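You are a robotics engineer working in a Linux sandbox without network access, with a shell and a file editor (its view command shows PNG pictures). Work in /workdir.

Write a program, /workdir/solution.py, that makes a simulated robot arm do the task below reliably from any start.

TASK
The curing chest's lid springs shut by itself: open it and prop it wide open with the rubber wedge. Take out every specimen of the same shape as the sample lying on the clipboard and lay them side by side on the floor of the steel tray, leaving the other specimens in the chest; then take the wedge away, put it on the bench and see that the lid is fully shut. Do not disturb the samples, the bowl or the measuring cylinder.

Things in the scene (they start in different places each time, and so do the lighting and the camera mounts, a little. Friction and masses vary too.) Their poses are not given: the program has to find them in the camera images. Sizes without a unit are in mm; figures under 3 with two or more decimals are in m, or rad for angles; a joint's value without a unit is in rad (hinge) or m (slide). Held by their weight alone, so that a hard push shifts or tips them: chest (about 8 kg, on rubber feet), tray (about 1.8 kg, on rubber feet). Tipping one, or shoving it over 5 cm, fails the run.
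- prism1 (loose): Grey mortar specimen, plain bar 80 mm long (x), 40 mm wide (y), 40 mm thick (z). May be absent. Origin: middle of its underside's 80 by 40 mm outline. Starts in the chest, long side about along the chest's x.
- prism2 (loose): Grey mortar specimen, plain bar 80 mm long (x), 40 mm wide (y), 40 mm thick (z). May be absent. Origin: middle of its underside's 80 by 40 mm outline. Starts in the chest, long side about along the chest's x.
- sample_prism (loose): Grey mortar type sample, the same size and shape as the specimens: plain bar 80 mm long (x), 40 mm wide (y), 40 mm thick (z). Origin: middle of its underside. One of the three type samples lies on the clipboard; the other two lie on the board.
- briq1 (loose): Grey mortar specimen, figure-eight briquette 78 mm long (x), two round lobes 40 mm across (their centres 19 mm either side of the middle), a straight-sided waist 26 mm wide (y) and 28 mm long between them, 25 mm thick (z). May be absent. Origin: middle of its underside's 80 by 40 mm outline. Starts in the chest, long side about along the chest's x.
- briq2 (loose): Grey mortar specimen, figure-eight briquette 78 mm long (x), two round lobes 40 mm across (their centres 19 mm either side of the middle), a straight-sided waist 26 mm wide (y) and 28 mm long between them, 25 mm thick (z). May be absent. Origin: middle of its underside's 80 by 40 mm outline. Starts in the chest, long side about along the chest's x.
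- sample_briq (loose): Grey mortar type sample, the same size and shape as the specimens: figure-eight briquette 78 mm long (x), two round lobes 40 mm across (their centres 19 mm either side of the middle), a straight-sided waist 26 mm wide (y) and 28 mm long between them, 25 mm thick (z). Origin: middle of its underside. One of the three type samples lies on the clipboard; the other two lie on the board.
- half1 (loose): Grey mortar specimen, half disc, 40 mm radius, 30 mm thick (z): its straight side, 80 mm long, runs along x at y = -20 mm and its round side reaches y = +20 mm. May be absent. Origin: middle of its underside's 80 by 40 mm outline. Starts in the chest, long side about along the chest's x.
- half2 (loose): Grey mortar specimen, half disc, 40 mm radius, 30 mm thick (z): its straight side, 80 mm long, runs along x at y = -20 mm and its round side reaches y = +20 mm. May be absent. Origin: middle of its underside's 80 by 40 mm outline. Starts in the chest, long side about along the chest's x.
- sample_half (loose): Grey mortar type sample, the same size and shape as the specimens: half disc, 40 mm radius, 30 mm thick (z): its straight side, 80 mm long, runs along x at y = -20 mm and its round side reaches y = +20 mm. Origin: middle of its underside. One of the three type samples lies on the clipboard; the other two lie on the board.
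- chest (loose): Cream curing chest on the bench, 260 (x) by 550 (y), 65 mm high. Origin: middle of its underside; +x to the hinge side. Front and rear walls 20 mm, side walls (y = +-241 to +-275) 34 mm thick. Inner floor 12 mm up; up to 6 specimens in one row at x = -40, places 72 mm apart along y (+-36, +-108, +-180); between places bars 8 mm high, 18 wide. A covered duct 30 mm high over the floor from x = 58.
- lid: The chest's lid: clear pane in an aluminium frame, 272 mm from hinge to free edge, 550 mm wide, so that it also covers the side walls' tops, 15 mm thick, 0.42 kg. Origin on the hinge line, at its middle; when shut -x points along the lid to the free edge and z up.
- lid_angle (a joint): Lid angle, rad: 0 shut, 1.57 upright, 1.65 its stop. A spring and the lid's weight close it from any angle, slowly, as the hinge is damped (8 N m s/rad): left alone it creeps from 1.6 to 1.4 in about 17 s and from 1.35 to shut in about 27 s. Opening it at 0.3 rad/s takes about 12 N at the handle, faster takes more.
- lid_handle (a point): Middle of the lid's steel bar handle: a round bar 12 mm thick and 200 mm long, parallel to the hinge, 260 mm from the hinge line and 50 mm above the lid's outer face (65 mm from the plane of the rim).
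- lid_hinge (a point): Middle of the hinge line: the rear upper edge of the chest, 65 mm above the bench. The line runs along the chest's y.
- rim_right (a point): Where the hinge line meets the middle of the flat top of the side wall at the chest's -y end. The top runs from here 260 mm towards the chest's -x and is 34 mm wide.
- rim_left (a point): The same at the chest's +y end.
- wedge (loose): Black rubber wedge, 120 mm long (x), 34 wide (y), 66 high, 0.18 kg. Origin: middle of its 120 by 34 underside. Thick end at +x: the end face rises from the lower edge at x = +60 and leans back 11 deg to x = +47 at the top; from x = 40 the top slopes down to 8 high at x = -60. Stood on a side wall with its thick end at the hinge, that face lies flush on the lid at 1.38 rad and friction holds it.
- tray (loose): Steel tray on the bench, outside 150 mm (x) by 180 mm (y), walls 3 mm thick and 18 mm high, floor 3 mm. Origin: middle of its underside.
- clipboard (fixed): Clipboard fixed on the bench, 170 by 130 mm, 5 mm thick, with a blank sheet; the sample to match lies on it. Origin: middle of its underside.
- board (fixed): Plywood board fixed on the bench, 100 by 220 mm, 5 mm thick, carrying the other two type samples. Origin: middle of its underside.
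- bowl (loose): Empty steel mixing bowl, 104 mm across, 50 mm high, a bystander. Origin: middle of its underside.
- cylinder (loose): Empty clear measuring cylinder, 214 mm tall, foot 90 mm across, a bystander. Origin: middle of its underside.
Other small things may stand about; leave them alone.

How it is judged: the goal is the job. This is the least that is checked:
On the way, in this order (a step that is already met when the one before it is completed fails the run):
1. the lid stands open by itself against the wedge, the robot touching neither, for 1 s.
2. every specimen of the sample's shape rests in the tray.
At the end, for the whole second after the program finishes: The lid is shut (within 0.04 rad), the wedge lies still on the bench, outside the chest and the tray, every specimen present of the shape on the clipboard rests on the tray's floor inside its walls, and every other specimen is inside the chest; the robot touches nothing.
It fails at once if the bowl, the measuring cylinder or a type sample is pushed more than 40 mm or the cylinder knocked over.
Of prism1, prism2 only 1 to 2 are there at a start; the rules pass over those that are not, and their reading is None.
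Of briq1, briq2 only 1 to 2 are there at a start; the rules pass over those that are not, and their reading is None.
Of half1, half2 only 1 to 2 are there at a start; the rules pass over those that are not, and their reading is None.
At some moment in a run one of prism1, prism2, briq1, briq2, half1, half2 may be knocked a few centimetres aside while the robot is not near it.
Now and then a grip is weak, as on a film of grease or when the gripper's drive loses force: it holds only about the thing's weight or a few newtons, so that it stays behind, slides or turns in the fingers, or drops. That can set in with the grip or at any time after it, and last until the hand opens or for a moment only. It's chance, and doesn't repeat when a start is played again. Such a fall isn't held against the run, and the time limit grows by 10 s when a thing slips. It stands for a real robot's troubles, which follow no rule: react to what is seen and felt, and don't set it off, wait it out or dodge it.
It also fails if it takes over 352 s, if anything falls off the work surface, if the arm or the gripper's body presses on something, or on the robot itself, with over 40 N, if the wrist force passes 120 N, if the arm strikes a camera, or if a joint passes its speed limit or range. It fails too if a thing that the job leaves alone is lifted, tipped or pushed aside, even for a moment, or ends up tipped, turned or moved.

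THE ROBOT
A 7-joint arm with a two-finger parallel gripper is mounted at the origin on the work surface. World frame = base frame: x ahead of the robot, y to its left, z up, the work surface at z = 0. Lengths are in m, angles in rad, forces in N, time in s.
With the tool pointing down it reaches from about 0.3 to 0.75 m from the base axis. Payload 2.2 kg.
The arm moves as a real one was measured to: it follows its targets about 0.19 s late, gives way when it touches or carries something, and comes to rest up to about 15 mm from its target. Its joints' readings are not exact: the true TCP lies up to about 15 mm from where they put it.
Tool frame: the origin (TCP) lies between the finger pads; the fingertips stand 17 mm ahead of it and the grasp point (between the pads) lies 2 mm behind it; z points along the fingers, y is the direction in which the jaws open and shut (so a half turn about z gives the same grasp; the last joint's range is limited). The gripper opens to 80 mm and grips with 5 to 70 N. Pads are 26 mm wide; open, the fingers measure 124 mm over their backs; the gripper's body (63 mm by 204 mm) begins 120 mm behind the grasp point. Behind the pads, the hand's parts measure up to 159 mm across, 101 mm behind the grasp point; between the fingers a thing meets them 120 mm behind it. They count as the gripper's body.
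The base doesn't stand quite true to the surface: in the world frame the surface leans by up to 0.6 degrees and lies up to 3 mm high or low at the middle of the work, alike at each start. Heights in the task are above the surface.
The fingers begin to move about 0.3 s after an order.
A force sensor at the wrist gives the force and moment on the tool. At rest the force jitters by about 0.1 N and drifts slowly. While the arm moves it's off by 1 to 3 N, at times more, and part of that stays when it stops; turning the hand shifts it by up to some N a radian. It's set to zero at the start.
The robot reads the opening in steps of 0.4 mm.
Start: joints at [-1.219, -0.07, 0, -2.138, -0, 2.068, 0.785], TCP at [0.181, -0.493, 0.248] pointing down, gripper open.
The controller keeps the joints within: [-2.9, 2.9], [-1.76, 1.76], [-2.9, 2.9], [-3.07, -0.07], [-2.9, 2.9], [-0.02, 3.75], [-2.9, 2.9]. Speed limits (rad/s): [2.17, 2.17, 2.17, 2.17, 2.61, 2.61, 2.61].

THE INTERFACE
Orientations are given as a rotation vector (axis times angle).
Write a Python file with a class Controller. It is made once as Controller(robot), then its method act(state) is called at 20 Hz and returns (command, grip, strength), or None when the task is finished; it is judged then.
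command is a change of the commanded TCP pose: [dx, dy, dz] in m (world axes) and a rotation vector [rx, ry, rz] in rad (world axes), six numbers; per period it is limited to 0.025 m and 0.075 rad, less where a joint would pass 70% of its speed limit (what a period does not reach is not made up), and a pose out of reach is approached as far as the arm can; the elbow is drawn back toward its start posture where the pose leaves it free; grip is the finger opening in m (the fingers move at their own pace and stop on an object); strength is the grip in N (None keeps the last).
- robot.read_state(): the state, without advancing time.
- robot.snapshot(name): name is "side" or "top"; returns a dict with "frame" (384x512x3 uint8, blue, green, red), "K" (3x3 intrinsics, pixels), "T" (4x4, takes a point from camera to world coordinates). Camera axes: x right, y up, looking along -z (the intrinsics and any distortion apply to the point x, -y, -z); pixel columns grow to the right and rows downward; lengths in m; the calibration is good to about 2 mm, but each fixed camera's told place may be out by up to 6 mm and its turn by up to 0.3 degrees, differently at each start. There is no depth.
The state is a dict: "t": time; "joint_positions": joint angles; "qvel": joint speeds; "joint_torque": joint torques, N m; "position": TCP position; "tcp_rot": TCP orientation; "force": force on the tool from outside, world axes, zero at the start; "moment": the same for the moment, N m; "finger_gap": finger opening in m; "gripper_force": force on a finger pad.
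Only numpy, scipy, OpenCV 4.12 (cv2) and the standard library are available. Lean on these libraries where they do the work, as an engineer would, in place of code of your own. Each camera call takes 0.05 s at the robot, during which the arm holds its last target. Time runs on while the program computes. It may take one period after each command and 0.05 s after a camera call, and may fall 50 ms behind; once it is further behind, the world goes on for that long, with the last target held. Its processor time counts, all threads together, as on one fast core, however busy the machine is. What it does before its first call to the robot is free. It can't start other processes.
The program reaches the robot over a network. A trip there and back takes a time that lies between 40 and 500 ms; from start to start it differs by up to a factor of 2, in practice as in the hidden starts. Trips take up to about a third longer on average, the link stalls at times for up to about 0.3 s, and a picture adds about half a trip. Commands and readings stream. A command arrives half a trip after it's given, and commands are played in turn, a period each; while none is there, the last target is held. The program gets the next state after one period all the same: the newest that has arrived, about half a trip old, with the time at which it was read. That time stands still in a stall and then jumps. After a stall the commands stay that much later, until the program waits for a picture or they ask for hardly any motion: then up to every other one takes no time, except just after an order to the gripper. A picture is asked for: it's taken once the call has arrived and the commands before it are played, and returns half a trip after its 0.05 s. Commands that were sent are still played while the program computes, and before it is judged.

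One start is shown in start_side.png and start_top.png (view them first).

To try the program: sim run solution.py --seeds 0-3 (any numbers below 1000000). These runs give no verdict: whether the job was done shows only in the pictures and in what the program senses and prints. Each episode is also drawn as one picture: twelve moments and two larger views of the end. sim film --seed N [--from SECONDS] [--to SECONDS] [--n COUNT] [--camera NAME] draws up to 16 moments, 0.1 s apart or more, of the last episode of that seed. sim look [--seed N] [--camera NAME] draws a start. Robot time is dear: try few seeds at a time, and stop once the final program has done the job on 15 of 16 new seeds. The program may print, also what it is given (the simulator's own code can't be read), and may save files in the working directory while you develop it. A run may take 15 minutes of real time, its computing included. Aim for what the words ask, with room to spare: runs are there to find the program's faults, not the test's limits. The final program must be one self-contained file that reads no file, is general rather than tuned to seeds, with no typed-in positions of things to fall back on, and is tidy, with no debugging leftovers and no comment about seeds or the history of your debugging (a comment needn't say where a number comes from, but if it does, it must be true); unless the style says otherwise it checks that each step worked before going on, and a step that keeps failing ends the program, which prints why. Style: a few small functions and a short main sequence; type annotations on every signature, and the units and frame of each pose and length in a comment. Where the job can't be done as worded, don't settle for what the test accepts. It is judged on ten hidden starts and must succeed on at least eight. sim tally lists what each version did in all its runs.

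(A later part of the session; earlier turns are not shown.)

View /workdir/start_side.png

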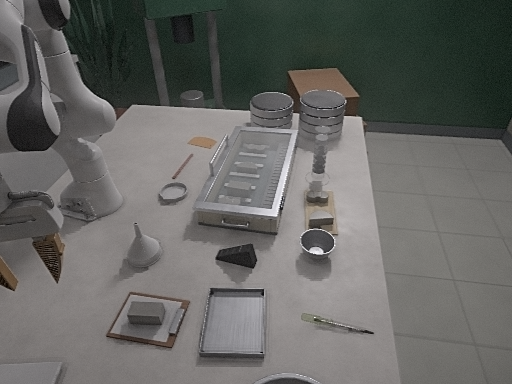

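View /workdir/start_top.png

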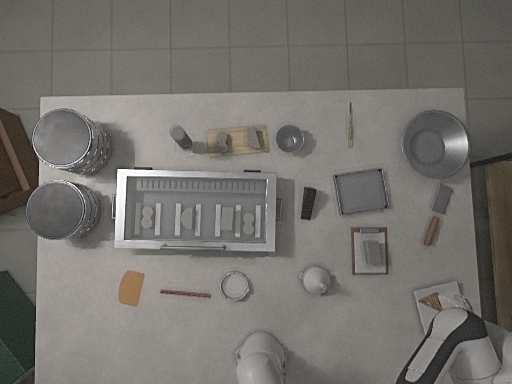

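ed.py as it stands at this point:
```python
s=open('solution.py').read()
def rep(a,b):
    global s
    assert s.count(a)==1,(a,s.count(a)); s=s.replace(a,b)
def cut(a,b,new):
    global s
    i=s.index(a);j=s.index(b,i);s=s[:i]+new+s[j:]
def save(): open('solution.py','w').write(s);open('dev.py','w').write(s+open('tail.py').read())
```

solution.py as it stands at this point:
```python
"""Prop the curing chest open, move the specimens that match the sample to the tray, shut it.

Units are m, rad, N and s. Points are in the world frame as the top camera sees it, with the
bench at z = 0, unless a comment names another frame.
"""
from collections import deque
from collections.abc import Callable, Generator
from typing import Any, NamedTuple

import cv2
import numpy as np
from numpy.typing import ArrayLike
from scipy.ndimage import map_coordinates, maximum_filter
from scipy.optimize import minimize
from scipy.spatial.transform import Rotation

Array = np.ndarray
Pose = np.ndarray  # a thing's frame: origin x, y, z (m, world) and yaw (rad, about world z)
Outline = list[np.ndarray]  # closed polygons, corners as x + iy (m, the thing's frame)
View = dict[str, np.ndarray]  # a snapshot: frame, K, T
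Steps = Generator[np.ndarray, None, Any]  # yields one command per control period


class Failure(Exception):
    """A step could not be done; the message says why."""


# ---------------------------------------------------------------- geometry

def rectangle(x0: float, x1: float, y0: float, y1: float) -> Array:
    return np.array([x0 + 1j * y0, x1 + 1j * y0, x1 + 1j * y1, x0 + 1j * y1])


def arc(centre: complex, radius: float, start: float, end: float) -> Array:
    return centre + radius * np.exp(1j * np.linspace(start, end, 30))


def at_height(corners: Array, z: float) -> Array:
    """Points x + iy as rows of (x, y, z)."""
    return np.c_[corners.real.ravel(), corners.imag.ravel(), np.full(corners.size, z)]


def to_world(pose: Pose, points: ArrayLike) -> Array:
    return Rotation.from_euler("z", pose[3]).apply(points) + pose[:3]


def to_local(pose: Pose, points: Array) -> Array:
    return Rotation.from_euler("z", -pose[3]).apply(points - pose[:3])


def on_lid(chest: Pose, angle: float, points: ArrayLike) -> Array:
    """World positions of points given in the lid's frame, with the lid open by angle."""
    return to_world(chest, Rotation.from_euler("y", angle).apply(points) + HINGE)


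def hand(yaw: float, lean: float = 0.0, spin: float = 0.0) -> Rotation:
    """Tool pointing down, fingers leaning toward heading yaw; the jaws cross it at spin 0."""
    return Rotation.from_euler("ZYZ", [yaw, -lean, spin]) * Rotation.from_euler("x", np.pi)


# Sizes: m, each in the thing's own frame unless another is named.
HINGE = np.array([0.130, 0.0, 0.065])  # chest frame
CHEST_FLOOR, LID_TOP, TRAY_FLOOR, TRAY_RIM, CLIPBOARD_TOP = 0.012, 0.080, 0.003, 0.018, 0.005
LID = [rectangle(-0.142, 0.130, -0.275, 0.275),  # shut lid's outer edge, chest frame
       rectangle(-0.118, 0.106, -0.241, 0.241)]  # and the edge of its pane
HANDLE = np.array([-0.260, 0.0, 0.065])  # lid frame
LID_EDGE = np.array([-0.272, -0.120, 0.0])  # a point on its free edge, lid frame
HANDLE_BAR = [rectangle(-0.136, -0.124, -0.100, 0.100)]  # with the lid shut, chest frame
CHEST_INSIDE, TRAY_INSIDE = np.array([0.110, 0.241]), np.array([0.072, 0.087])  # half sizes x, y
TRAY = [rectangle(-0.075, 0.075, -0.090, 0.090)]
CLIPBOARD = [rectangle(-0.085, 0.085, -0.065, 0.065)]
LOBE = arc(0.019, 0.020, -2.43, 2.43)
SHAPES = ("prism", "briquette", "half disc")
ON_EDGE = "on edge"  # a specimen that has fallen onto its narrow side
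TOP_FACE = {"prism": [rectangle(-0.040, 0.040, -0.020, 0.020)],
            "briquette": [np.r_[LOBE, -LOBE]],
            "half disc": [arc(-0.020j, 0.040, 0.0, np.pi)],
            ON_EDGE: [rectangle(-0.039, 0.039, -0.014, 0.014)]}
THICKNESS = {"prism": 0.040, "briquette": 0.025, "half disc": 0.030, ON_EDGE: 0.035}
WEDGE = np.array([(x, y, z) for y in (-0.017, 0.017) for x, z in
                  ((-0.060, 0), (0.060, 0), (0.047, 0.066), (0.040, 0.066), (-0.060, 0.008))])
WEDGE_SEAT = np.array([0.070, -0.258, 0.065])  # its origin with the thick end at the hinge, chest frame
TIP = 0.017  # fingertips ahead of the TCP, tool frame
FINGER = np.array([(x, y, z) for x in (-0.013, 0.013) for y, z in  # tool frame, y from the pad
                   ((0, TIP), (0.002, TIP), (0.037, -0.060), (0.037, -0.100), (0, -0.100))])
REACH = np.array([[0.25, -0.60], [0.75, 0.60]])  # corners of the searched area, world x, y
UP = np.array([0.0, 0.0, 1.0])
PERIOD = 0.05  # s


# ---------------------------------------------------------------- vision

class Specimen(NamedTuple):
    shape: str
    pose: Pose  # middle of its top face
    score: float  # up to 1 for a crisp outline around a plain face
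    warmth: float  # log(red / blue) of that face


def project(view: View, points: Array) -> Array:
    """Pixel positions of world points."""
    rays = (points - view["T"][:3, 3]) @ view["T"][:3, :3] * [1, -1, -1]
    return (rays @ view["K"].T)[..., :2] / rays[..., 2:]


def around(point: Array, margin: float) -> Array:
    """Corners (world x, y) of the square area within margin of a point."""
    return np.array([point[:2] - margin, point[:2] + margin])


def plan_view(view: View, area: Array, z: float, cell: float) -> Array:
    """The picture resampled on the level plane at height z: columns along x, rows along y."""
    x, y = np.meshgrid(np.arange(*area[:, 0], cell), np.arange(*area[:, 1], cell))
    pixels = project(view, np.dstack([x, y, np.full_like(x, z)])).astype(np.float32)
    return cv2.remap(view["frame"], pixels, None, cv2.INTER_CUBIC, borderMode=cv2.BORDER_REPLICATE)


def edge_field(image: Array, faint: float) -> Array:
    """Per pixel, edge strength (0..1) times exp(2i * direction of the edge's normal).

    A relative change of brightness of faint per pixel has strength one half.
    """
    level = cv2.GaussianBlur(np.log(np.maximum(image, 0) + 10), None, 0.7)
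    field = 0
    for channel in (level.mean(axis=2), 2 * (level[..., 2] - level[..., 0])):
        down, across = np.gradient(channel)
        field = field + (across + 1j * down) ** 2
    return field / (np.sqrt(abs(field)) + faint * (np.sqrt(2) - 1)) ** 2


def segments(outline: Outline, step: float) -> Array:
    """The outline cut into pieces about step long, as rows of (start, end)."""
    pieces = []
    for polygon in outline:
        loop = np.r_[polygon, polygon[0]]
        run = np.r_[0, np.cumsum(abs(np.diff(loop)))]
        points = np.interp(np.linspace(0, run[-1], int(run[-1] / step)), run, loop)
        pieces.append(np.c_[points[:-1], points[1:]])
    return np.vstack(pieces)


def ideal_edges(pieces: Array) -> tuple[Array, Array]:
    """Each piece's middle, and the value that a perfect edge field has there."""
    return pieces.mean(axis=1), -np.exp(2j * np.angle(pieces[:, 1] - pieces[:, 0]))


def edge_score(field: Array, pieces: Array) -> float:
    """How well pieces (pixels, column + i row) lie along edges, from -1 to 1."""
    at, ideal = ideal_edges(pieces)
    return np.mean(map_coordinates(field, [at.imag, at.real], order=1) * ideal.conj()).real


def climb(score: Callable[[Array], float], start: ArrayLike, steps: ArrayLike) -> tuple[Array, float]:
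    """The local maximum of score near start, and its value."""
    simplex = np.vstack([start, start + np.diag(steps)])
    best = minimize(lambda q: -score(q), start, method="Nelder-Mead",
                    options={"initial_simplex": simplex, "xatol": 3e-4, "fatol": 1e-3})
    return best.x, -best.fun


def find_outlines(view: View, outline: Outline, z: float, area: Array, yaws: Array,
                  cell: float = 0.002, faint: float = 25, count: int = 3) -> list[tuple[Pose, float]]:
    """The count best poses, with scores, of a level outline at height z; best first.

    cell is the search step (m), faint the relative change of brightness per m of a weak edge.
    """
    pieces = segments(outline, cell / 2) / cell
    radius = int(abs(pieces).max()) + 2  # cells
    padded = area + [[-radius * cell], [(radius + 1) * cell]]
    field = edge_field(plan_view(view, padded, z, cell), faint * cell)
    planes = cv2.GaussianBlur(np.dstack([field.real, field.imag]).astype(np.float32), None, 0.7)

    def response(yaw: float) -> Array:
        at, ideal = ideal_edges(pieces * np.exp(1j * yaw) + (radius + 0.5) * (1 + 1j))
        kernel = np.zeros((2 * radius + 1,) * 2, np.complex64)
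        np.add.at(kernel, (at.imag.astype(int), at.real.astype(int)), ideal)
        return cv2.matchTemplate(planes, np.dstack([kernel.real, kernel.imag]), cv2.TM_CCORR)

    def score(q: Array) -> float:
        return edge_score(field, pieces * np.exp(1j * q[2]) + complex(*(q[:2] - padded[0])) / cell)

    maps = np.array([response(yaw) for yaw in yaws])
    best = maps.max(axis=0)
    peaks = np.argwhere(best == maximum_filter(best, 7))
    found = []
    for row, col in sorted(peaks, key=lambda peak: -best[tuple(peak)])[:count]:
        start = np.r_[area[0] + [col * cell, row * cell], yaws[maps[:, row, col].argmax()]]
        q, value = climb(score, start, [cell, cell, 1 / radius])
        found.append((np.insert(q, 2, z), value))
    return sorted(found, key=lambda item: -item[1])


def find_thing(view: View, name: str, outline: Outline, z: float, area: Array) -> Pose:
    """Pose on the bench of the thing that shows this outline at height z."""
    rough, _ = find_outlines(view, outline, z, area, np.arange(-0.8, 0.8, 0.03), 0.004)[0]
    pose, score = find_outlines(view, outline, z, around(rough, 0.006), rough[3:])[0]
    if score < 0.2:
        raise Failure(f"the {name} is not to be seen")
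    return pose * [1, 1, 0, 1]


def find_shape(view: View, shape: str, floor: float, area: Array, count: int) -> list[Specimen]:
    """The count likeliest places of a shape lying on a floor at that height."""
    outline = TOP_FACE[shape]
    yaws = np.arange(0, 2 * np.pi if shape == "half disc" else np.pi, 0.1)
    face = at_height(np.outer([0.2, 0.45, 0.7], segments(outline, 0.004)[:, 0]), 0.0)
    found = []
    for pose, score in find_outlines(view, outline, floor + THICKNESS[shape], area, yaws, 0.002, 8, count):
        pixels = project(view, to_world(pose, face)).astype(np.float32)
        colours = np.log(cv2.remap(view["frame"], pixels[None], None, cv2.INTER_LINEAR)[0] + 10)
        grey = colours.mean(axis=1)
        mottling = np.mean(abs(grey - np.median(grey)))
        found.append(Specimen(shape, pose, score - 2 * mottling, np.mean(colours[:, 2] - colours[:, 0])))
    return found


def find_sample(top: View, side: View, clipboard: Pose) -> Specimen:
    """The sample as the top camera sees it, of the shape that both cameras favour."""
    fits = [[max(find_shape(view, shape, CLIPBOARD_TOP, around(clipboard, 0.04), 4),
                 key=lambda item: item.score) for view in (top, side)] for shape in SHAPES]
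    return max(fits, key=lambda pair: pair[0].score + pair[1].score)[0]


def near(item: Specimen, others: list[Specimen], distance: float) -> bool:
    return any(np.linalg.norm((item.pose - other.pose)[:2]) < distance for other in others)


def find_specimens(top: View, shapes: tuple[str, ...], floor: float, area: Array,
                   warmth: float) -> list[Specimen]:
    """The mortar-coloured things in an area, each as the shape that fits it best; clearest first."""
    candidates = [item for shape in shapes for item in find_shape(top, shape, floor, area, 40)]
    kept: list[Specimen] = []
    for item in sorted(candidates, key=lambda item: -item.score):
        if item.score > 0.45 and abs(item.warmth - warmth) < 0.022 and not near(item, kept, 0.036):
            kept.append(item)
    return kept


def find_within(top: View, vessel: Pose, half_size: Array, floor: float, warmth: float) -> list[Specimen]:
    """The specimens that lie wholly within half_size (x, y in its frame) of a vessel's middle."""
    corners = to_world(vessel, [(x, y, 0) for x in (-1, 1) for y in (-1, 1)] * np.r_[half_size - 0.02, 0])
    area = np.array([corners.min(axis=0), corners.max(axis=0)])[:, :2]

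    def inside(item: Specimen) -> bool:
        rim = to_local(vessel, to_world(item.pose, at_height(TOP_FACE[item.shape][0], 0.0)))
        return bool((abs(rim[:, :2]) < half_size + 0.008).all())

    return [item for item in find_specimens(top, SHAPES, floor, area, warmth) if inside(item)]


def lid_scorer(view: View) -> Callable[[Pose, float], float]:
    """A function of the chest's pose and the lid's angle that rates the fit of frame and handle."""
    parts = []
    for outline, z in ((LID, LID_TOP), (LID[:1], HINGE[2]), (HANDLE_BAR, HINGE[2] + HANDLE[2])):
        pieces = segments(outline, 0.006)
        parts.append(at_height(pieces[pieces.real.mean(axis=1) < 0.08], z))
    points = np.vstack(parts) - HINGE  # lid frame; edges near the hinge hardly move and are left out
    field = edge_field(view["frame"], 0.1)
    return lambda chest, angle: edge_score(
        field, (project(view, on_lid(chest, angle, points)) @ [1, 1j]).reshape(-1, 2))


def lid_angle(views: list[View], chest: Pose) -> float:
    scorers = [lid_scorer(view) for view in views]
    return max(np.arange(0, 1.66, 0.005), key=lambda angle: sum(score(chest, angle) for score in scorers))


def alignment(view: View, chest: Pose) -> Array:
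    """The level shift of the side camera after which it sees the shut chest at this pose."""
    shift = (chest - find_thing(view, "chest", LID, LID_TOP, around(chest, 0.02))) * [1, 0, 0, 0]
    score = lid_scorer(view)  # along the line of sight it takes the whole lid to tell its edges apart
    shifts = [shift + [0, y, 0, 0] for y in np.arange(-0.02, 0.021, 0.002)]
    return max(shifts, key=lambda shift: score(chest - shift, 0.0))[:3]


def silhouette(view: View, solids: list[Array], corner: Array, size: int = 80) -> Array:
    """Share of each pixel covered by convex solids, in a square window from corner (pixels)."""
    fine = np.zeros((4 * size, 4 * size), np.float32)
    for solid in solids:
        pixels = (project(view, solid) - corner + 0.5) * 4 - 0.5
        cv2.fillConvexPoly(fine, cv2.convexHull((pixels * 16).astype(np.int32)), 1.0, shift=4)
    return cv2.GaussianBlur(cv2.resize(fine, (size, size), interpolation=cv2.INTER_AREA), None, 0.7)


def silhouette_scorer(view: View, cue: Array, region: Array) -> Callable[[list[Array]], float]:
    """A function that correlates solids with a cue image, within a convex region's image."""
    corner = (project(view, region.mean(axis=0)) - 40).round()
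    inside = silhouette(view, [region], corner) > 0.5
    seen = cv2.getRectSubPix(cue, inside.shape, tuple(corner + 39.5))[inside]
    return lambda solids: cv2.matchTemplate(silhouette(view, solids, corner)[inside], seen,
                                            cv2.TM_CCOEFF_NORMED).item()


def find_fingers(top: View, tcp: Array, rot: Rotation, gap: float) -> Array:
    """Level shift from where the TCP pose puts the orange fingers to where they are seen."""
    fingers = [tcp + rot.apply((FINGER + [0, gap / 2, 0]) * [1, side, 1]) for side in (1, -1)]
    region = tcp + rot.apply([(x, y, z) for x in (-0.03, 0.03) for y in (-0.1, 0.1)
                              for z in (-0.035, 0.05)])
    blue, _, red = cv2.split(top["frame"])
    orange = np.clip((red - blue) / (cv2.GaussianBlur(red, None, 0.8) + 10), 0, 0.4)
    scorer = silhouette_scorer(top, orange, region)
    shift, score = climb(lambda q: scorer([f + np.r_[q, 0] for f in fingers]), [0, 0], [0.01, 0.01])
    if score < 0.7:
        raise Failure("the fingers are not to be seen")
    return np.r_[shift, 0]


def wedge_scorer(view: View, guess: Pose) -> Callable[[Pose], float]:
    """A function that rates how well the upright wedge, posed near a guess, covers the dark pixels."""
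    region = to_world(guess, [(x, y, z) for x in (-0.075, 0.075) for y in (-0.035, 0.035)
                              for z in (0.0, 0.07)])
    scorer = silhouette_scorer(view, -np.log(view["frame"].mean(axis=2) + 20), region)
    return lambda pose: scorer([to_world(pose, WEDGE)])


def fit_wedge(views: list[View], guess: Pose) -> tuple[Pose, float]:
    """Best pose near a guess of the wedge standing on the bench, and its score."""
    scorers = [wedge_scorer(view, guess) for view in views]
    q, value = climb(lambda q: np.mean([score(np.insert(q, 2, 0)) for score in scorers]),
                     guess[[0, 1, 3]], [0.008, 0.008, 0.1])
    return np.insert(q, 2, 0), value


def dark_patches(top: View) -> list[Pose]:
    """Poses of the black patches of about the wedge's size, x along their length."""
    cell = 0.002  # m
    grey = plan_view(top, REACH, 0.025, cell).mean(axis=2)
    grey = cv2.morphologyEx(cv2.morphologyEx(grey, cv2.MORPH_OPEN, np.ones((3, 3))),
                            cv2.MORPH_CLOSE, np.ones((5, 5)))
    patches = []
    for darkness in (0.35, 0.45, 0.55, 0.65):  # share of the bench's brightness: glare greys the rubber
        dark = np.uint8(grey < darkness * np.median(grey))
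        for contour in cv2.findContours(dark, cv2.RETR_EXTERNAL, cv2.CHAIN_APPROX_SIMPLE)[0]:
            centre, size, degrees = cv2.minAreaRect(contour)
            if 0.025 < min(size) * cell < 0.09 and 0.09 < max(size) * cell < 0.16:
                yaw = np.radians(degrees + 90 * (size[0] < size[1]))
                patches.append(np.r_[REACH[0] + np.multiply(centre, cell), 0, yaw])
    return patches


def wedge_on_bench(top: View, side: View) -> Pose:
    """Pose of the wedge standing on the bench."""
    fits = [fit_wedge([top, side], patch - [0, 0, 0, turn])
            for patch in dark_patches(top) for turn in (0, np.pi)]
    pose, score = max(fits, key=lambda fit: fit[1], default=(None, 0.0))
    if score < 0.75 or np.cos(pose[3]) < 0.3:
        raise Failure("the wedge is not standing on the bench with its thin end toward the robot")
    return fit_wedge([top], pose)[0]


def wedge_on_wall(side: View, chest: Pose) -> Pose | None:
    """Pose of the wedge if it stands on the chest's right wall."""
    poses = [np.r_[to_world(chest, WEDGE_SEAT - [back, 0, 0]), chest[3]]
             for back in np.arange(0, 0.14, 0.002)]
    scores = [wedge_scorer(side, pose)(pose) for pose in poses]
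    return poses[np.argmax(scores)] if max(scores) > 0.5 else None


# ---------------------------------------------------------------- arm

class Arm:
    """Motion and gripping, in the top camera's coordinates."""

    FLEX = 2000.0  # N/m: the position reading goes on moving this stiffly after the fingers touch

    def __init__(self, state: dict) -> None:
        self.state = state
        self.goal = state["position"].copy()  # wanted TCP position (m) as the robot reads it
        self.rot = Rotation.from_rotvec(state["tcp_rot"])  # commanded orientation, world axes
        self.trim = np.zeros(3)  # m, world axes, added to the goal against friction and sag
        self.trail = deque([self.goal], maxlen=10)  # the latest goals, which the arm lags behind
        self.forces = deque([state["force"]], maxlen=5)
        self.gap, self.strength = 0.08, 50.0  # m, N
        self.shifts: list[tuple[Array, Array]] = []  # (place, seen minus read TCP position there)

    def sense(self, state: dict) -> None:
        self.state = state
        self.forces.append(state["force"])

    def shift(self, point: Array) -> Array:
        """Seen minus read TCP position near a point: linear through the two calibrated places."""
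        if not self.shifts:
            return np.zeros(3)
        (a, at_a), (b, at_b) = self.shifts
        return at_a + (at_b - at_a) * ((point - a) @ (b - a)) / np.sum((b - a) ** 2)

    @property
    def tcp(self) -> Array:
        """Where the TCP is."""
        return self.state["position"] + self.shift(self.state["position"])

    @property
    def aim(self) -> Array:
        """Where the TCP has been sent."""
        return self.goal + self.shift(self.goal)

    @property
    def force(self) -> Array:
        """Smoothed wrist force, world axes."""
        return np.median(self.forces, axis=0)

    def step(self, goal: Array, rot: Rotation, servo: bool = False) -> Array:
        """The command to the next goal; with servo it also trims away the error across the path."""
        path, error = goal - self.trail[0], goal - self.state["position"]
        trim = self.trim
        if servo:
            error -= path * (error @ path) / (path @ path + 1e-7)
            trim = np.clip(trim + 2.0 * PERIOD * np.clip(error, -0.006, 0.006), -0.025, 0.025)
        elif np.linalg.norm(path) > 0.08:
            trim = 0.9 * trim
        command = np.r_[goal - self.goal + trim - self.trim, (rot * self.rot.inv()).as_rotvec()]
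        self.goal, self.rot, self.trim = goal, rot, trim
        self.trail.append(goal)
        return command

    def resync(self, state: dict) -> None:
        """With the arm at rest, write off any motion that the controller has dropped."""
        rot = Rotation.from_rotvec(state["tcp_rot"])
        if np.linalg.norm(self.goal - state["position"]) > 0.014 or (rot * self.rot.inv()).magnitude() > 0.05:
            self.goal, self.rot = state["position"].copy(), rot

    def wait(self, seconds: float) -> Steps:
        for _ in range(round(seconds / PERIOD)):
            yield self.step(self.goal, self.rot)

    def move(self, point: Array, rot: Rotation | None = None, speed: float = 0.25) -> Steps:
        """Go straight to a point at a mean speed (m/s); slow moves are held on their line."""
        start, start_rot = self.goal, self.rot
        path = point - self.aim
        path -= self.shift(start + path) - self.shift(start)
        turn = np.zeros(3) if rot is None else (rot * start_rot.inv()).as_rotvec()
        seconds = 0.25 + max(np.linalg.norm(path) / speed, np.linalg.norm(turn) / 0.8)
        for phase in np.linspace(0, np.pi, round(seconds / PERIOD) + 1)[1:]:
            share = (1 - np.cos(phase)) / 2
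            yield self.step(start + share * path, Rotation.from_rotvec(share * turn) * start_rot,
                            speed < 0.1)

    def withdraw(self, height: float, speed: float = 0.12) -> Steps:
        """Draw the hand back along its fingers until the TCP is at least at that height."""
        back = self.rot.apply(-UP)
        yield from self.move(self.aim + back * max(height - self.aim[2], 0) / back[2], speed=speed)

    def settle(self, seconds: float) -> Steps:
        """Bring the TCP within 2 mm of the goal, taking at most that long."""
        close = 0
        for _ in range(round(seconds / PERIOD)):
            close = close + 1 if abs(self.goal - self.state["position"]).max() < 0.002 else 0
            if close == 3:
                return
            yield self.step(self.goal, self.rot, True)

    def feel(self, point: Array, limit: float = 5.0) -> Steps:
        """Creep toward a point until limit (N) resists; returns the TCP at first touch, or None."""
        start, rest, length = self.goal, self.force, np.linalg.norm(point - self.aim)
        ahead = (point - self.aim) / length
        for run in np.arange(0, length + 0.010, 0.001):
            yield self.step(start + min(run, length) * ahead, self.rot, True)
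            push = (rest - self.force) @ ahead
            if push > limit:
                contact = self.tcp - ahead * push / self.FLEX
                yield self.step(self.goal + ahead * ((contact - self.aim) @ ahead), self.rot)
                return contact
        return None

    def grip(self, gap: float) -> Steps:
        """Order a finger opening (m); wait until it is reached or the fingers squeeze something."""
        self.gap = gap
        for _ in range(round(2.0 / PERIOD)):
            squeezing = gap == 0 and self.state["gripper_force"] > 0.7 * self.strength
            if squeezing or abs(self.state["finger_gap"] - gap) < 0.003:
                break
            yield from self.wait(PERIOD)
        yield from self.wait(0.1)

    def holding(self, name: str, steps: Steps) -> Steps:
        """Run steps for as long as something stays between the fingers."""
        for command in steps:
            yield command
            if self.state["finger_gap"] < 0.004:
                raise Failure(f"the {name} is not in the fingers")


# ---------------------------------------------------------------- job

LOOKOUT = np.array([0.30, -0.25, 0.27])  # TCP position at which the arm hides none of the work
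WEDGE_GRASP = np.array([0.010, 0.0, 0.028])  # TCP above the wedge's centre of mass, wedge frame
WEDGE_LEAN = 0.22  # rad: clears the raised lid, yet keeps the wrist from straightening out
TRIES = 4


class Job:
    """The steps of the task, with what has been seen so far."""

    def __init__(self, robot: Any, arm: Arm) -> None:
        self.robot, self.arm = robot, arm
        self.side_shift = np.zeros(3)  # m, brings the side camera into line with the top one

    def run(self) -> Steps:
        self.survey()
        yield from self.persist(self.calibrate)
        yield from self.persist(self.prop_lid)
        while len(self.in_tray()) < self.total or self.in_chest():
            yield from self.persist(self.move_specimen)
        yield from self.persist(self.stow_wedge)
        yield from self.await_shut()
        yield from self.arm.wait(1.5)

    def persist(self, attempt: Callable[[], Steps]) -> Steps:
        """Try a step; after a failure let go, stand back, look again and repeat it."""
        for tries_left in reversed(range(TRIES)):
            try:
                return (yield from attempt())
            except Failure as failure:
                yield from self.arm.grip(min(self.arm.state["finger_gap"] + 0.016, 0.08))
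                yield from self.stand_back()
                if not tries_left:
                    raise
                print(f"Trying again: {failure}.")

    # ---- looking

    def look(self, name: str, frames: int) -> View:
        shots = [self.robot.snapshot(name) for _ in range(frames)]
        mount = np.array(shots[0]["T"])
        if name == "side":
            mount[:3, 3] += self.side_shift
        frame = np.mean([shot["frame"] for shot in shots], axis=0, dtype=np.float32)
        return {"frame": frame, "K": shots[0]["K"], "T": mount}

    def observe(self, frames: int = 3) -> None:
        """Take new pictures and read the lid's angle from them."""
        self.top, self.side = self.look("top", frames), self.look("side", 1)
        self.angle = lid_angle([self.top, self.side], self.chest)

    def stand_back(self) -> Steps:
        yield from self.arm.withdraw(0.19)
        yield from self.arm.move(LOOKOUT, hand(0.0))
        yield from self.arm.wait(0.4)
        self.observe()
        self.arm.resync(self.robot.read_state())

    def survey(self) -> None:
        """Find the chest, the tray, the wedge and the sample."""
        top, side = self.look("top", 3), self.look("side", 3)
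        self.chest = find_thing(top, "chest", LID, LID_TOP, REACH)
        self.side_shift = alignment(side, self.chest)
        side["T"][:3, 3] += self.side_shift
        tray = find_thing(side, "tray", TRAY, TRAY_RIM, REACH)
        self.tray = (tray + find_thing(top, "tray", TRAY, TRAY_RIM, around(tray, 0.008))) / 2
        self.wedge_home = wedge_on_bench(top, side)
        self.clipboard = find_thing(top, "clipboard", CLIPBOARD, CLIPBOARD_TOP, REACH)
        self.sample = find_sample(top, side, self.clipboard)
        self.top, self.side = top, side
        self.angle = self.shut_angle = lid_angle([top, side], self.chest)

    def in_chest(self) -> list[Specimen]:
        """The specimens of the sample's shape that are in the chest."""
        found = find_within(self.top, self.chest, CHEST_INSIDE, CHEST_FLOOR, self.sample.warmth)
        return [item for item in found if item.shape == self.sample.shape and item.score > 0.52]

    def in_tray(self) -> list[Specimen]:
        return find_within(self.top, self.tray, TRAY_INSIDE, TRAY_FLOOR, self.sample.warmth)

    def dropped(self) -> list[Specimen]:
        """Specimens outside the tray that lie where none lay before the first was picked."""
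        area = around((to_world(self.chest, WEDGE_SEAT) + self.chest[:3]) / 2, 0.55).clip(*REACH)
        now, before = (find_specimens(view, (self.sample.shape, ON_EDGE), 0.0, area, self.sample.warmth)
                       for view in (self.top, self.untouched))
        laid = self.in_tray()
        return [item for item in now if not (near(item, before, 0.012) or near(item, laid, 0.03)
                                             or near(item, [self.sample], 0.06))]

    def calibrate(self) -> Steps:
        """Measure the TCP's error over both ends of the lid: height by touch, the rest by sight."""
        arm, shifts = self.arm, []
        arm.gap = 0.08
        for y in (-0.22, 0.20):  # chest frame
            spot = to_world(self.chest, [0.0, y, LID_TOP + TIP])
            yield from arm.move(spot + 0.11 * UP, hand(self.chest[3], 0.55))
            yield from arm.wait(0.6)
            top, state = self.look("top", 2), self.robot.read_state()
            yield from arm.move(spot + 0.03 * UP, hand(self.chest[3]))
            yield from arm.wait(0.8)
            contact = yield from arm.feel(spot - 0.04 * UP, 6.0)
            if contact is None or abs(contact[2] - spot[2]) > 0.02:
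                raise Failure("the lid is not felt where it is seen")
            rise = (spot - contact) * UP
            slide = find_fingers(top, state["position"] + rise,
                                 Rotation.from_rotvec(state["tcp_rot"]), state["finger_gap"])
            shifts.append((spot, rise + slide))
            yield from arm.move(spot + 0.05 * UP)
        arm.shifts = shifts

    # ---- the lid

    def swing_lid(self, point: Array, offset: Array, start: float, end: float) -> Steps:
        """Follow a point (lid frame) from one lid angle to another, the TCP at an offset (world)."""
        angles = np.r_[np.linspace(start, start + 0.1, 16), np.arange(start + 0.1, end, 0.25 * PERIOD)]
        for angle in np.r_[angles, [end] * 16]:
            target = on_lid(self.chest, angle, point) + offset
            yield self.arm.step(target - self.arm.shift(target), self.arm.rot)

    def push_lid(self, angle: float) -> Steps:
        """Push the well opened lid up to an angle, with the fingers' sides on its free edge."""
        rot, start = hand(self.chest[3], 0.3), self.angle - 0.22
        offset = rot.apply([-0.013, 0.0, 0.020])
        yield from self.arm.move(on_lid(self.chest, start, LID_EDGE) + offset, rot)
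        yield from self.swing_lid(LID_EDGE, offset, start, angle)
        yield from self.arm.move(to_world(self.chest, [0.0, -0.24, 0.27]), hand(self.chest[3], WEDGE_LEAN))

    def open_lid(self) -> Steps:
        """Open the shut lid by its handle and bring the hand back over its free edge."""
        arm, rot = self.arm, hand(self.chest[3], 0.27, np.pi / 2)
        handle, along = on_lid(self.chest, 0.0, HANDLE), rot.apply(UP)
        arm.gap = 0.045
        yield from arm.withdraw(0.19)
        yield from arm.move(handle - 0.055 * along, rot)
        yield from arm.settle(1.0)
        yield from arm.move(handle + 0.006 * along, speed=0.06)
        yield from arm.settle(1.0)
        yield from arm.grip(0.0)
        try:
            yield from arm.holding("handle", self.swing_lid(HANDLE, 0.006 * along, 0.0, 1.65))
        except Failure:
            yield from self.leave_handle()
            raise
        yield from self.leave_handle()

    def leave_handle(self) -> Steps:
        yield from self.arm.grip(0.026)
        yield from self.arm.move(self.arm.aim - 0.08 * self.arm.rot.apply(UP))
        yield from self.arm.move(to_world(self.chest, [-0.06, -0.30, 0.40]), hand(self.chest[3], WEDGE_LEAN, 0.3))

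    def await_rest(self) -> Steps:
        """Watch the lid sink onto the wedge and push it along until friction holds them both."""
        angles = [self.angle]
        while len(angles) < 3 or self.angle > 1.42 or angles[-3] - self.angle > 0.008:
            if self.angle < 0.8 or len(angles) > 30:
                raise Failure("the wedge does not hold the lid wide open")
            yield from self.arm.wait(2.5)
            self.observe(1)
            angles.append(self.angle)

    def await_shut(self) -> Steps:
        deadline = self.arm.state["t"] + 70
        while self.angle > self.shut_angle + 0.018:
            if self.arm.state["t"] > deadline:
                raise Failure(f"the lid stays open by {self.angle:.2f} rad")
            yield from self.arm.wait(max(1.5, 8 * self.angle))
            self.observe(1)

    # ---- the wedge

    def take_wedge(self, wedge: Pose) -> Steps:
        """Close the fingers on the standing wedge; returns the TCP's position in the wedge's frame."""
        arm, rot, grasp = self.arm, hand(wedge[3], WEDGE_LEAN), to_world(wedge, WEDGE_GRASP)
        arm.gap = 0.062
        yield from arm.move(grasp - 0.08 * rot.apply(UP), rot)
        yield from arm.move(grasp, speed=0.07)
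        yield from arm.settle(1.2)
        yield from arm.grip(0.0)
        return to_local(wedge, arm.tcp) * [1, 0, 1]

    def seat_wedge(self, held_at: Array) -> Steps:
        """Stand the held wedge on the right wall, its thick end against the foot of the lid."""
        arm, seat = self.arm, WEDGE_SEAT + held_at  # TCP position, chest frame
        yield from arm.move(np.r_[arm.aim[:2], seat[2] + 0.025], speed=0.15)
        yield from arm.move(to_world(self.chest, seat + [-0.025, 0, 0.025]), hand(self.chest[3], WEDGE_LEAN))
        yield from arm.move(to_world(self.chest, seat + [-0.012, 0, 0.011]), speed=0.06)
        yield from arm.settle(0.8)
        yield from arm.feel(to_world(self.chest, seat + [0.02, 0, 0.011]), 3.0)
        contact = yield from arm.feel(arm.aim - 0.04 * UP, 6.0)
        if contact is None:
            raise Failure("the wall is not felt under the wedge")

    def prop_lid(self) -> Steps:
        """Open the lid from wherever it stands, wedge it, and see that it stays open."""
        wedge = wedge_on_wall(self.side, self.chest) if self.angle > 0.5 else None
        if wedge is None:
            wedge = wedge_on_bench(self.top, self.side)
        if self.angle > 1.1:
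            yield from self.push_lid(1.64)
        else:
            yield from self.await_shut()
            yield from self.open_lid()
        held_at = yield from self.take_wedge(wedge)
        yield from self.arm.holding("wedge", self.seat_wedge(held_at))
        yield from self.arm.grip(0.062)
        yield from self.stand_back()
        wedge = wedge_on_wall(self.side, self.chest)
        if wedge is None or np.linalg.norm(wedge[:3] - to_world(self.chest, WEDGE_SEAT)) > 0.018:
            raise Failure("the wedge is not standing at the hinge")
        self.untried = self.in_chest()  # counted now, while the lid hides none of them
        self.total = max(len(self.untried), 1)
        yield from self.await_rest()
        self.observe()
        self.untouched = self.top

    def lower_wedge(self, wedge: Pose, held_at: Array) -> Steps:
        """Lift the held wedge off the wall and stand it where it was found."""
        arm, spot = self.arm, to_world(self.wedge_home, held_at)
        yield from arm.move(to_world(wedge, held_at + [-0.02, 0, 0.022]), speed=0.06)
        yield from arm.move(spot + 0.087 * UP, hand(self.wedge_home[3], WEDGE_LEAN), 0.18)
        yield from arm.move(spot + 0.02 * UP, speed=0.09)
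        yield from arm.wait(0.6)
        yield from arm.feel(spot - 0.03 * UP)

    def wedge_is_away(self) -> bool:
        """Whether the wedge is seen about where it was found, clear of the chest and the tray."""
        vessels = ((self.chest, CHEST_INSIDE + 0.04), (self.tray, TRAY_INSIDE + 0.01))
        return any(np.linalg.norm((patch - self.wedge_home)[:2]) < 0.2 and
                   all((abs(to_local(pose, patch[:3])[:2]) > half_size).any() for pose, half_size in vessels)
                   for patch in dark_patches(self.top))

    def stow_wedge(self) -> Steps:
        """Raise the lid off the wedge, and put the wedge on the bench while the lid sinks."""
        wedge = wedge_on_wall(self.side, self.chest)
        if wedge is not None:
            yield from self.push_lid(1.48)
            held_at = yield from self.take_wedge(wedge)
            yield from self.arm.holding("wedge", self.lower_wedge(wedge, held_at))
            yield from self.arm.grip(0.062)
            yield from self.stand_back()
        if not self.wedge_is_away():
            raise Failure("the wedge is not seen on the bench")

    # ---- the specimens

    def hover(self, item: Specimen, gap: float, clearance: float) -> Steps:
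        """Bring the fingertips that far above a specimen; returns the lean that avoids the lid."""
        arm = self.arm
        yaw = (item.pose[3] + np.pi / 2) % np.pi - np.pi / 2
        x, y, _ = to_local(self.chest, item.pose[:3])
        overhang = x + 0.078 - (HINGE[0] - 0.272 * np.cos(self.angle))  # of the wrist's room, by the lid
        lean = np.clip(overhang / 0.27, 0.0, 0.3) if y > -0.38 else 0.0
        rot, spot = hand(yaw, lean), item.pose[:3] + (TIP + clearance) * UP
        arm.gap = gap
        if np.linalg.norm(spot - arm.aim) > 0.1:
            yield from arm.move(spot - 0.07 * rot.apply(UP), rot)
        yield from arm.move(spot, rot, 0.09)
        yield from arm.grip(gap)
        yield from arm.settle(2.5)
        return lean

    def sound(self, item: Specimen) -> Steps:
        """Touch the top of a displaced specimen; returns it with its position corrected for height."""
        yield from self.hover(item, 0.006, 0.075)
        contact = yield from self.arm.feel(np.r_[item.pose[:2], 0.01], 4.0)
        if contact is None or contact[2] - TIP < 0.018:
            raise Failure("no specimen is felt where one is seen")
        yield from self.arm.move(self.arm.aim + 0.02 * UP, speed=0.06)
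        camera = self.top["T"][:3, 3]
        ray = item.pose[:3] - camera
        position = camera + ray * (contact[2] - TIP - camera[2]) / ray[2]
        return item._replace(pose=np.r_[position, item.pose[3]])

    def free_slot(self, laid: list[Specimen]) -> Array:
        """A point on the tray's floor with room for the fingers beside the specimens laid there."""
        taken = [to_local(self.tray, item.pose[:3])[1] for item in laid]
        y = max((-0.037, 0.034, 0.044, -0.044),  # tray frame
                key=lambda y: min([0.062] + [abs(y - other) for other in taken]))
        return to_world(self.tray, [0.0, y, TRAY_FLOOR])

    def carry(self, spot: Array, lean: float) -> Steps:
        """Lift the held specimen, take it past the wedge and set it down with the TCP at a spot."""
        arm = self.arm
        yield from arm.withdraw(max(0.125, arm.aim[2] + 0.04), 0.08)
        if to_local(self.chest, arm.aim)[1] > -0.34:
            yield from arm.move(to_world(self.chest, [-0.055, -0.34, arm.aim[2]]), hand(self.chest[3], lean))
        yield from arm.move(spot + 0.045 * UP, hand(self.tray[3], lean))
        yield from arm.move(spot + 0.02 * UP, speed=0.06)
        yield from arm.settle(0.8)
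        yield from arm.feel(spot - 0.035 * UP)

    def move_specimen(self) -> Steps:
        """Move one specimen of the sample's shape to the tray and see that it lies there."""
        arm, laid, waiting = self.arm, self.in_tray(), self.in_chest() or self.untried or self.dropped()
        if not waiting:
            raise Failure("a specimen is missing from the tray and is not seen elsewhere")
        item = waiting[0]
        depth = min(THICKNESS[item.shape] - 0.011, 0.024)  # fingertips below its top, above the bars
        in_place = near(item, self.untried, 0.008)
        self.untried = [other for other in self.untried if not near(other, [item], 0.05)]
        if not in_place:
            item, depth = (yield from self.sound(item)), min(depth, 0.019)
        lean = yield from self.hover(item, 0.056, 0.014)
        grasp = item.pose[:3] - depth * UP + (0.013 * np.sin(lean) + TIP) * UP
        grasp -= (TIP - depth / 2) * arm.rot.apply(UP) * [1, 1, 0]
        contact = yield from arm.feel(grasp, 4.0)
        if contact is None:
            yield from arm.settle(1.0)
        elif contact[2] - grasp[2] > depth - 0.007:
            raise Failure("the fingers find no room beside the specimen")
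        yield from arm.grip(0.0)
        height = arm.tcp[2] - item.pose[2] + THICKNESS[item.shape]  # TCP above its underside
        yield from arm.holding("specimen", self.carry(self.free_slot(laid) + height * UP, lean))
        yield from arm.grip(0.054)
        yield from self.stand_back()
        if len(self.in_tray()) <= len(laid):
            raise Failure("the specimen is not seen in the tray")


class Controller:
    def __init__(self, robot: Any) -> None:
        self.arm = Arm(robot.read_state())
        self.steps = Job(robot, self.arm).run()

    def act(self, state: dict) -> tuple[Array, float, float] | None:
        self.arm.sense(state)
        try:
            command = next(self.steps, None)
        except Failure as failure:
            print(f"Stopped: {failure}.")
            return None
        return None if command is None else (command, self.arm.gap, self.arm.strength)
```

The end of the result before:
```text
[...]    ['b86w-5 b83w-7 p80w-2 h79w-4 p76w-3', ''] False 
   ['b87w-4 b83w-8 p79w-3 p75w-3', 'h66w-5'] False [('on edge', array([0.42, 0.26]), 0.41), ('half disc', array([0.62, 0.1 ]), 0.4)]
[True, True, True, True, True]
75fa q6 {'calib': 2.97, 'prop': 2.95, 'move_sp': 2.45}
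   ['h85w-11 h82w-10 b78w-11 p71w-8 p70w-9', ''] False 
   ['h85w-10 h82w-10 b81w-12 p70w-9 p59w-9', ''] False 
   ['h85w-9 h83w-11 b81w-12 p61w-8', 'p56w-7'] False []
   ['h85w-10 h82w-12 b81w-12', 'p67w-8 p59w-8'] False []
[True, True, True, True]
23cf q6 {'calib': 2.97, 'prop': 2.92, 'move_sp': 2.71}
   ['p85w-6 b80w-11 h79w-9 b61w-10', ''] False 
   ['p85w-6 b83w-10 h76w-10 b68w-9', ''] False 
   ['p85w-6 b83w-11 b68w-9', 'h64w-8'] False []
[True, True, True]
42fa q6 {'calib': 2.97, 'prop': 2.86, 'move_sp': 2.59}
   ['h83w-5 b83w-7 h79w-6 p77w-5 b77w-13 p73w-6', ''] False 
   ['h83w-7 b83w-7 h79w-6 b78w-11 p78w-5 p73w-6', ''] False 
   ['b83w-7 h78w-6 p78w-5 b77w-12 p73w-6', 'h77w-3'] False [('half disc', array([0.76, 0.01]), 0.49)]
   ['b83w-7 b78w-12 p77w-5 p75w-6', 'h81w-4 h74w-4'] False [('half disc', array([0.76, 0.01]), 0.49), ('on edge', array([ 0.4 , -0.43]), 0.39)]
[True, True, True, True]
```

```bash
cd /workdir; python3 - <<'E'
from ed import *
rep('''                   warmth: float) -> list[Specimen]:
    """The mortar''','''                   warmth: float, least: float = 0.5) -> list[Specimen]:
    """The mortar''')
rep('item.score > 0.45','item.score > least');rep(' and item.score > 0.52','')
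cut('        area = around((to_world','        laid = self.in_tray()\n        return','''        ends = np.vstack([to_world(self.chest, [[-0.2, 0.24, 0], [0.1, 0.24, 0]])[:, :2], around(self.tray, 0.1)])
        area = np.array([ends.min(axis=0), ends.max(axis=0)])
        now, before = (find_specimens(view, (self.sample.shape, ON_EDGE), 0.02, area, self.sample.warmth, least)
                       for view, least in ((self.top, 0.45), (self.untouched, 0.35)))
''')
save()
E
cat > inj.py <<'E'
import os
for _m in range(99):
    try: os.mkdir(f'/workdir/lock/{_m}');break
    except FileExistsError: pass
def _loc(c): return to_local(_G['job'].chest,c.arm.aim)
_F={'handle':lambda c,t:'open_lid/swing' in t and _loc(c)[2]>.2,
 'wedge_stays':lambda c,t:'seat_wedge' in t,
 'wedge_drop':lambda c,t:'seat_wedge' in t and _loc(c)[2]>.11,
 'wedge_drop_wall':lambda c,t:'seat_wedge' in t and _loc(c)[1]>-.259,
 'stow_stays':lambda c,t:'lower_wedge' in t,
 'stow_drop':lambda c,t:'lower_wedge' in t and _loc(c)[1]<-.33,
 'spec_stays':lambda c,t:'carry' in t and _loc(c)[2]>.05,
 'row':lambda c,t:'carry' in t and _loc(c)[2]>.12 and abs(c.arm.goal-c.arm.trail[0])[1]>.02,
 'bench':lambda c,t:'carry' in t and _loc(c)[1]<-.36}
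_todo=list(eval(open('/workdir/modes').read())[_m]);print('INJECT',_todo);_n=[0]
_a3=Controller.act
def _a4(self,st):
    r=_a3(self,st)
    if r is None:return r
    if _todo and _F[_todo[0]](self,'/'.join(_G['stack'])):
        print(round(st['t'],1),'inject',_todo.pop(0));_n[:]=[20,st['finger_gap']+.012]
    if _n[0]>0:_n[0]-=1;return r[0],_n[1],r[2]
    return r
Controller.act=_a4
E
echo "[('wedge_stays','row'),('handle','bench'),('spec_stays','row','stow_stays'),('wedge_drop_wall','bench','stow_drop')]" > modes; rm -rf lock; mkdir lock; cat dev.py inj.py > devi.py; time sim run devi.py --seeds 9-12
```

```text
seed 9: ran (249.27 s, 26.97 s of it while the program computed)
  peaks (forces smoothed over 0.04 s; joint_speed as a share of its limit): {'wrist_N': 15.38, 'joint_speed': 0.53}
  printed:
    d9ad
    INJECT ['wedge_drop_wall', 'bench', 'stow_drop']
    51.4 inject wedge_drop_wall
    55.5 seat_wedge -> None @[  98. -258.  104.] F[-8.3  0.2  8.3] g31.7/50 lid0.000
    59.5 in_chest -> [p[ -33. -108.   52.]y0.00s0.71w72 p[-33. -40.  52.]y0.12s0.71w71]
    102.5 await_rest -> None @[-264. -449.  269.] F[-0.5  0.2 -0.4] g62.2/0 lid1.295
    102.5 in_tray -> []
    102.5 in_chest -> [p[-32. -40.  52.]y0.17s0.78w71 p[ -33. -106.   52.]y0.07s0.76w73]
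    Trying again: the specimen is not in the fingers.
    121.5 in_tray -> []
    121.5 in_chest -> [p[-30. -41.  52.]y0.12s0.77w72 p[ -33. -106.   52.]y0.09s0.76w73]
    135.0 sound -> p[-30. -42.  55.]y0.12s0.77w72 @[-29. -41.  74.] F[-0.7  0.7 -0.6] g5.9/0 lid1.285
    143.9 inject bench
    Trying again: the specimen is not in the fingers.
    149.9 in_tray -> []
    149.9 in_chest -> [p[ -33. -103.   52.]y0.07s0.77w74]
    169.1 carry -> None @[   6. -604.   36.] F[-1.9  0.4  2.2] g37.5/50 lid1.285
    173.4 in_tray -> [p[  11. -596.   43.]y0.22s0.56w74]
    173.4 in_chest -> []
    173.4 dropped -> [p[ -33. -403.   60.]y0.10s0.54w76]
    188.5 sound -> p[ -33. -406.   44.]y0.10s0.54w76 @[ -32. -404.   60.] F[-1.2  0.6  0. ] g5.9/0 lid1.285
    200.2 carry -> None @[   2. -524.   44.] F[-1.4  1.6  3.3] g36.8/50 lid1.285
    204.1 in_tray -> [p[   3. -523.   43.]y0.12s0.64w72 p[  12. -601.   43.]y0.15s0.64w73]
    204.1 in_chest -> []
    218.7 inject stow_drop
    Trying again: the wedge is not in the fingers.
    247.9 run -> None @[-265. -449.  268.] F[-0.3  0.4 -0.2] g19.2/0 lid0.005
    /workdir/d/r_1799221363_d9ad.pkl real 855 prism 79 [array([ 0.423,  5.96 , -4.234]), array([ 2.233,  1.076, -4.703])]
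seed 10: ran (272.39 s, 27.8 s of it while the program computed)
  peaks (forces smoothed over 0.04 s; joint_speed as a share of its limit): {'wrist_N': 33.93, 'joint_speed': 0.53}
  printed:
    c0ce
    INJECT ['wedge_stays', 'row']
    50.4 inject wedge_stays
    Trying again: the wedge is not in the fingers.
    78.7 seat_wedge -> None @[  84. -258.   93.] F[-5.9  0.6  7.5] g32.1/50 lid1.580
    82.9 in_chest -> [p[ -41. -110.   52.]y3.06s0.81w68]
    134.7 await_rest -> None @[-191. -477.  270.] F[ 0.3 -0.6  0.3] g62.2/0 lid1.200
    134.7 in_tray -> []
    134.7 in_chest -> [p[ -41. -110.   52.]y3.06s0.81w68]
    149.0 inject row
    Trying again: the specimen is not in the fingers.
    154.8 in_tray -> []
    154.8 in_chest -> []
    154.8 dropped -> [o[ -42. -198.   55.]y3.03s0.74w69]
    168.4 sound -> o[ -42. -198.   56.]y3.03s0.74w69 @[ -37. -193.   70.] F[-0.4  3.7  0.8] g5.9/2 lid1.195
    Trying again: the fingers find no room beside the specimen.
    176.5 in_tray -> []
    176.5 in_chest -> [p[ -41. -216.   52.]y3.08s0.70w74]
    187.3 sound -> p[ -41. -216.   65.]y3.08s0.70w74 @[ -39. -216.   82.] F[-0.1 -0.6  0.3] g5.9/0 lid1.195
    Trying again: the specimen is not in the fingers.
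    199.2 in_tray -> []
    199.2 in_chest -> []
    199.2 dropped -> [p[ -58. -274.   60.]y0.13s0.65w74]
    209.6 sound -> p[ -57. -271.  110.]y0.13s0.65w74 @[ -54. -274.  128.] F[-0.7 -0.3 -0. ] g5.9/0 lid1.175
    221.9 carry -> None @[  89. -626.   46.] F[-0.6 -0.2  2.7] g37.5/50 lid1.175
    226.3 in_tray -> [p[  90. -615.   43.]y0.09s0.66w71]
    226.3 in_chest -> []
    270.9 run -> None @[-189. -478.  268.] F[ 0.3 -0.6  0.5] g62.2/0 lid0.000
    /workdir/d/r_1799221363_c0ce.pkl real 874 prism 76 [array([-8.045,  1.635, -3.897]), array([-7.087, -0.27 , -4.427])]
seed 11: ran (177.52 s, 32.33 s of it while the program computed)
  peaks (forces smoothed over 0.04 s; joint_speed as a share of its limit): {'wrist_N': 17.09, 'joint_speed': 0.51}
  printed:
    6701
    INJECT ['handle', 'bench']
    38.4 inject handle
    Trying again: the wedge is not in the fingers.
    80.4 seat_wedge -> None @[  84. -259.   92.] F[-6.4  0.3  8.8] g31.7/50 lid1.590
    84.4 in_chest -> [h[-49.  37.  42.]y6.13s0.70w77]
    130.8 await_rest -> None @[-144. -494.  269.] F[-0.2 -0.2  0.5] g62.2/0 lid1.060
    130.8 in_tray -> []
    130.8 in_chest -> [h[-48.  36.  42.]y6.08s0.66w77]
    147.9 inject bench
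    Trying again: the specimen is not in the fingers.
    154.3 in_tray -> []
    154.3 in_chest -> []
    154.3 dropped -> []
    Trying again: a specimen is missing from the tray and is not seen elsewhere.
    161.0 in_tray -> []
    161.0 in_chest -> []
    161.0 dropped -> []
    Trying again: a specimen is missing from the tray and is not seen elsewhere.
    167.6 in_tray -> []
    167.6 in_chest -> []
    167.6 dropped -> []
    Stopped: a specimen is missing from the tray and is not seen elsewhere.
    /workdir/d/r_1799221363_6701.pkl real 656 half disc 84 [array([-11.048,   0.492,  -3.515]), array([-12.524,  -2.809,  -3.917])]
seed 12: ran (201.69 s, 24.1 s of it while the program computed)
  peaks (forces smoothed over 0.04 s; joint_speed as a share of its limit): {'wrist_N': 15.77, 'joint_speed': 0.53}
  printed:
    13b5
    INJECT ['spec_stays', 'row', 'stow_stays']
    58.3 seat_wedge -> None @[  81. -259.   92.] F[-6.4  0.1  7.5] g32.1/50 lid0.000
    62.4 in_chest -> [b[-35.  34.  37.]y3.08s0.82w56 b[-52. 110.  37.]y3.12s0.69w58]
    79.9 await_rest -> None @[-170. -519.  269.] F[-0.1 -0.  -0.2] g62.2/0 lid1.385
    79.9 in_tray -> []
    79.9 in_chest -> [b[-35.  34.  37.]y3.08s0.81w57 b[-52. 110.  37.]y3.19s0.66w57]
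    91.0 inject spec_stays
    92.3 inject row
    Trying again: the specimen is not in the fingers.
    97.7 in_tray -> []
    97.7 in_chest -> [b[-33.  37.  37.]y3.09s0.71w57 b[-52. 111.  37.]y0.04s0.67w57]
    111.2 sound -> b[-33.  36.  41.]y3.09s0.71w57 @[-31.  38.  60.] F[-0.4 -0.2  0.5] g5.9/0 lid1.385
    125.0 carry -> None @[  99. -663.   34.] F[-1.3  0.4  5. ] g28.2/45 lid1.385
    129.4 in_tray -> [b[ 107. -657.   28.]y3.05s0.59w55]
    129.4 in_chest -> [b[-52. 110.  37.]y3.19s0.66w58]
    149.7 carry -> None @[ 102. -593.   33.] F[-1.2  1.   4.7] g30.5/49 lid1.380
    153.9 in_tray -> [b[ 108. -658.   28.]y3.06s0.64w56 b[ 113. -586.   28.]y2.96s0.60w57]
    153.9 in_chest -> []
    168.2 inject stow_stays
    Trying again: the wedge is not in the fingers.
    200.2 run -> None @[-168. -521.  269.] F[ 0.1 -0.1  0. ] g17.6/0 lid0.005
    /workdir/d/r_1799221363_13b5.pkl real 644 briquette 64 [array([-5.632,  4.372, -3.943]), array([-3.772,  0.487, -4.244])]
seed 9 drawn, picture: /workdir/pics/film_38_9.png
seed 10 drawn, picture: /workdir/pics/film_38_10.png
seed 11 drawn, picture: /workdir/pics/film_38_11.png
seed 12 drawn, picture: /workdir/pics/film_38_12.png
4 run

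real	14m49.062s
user	0m0.067s
sys	0m0.026s
```

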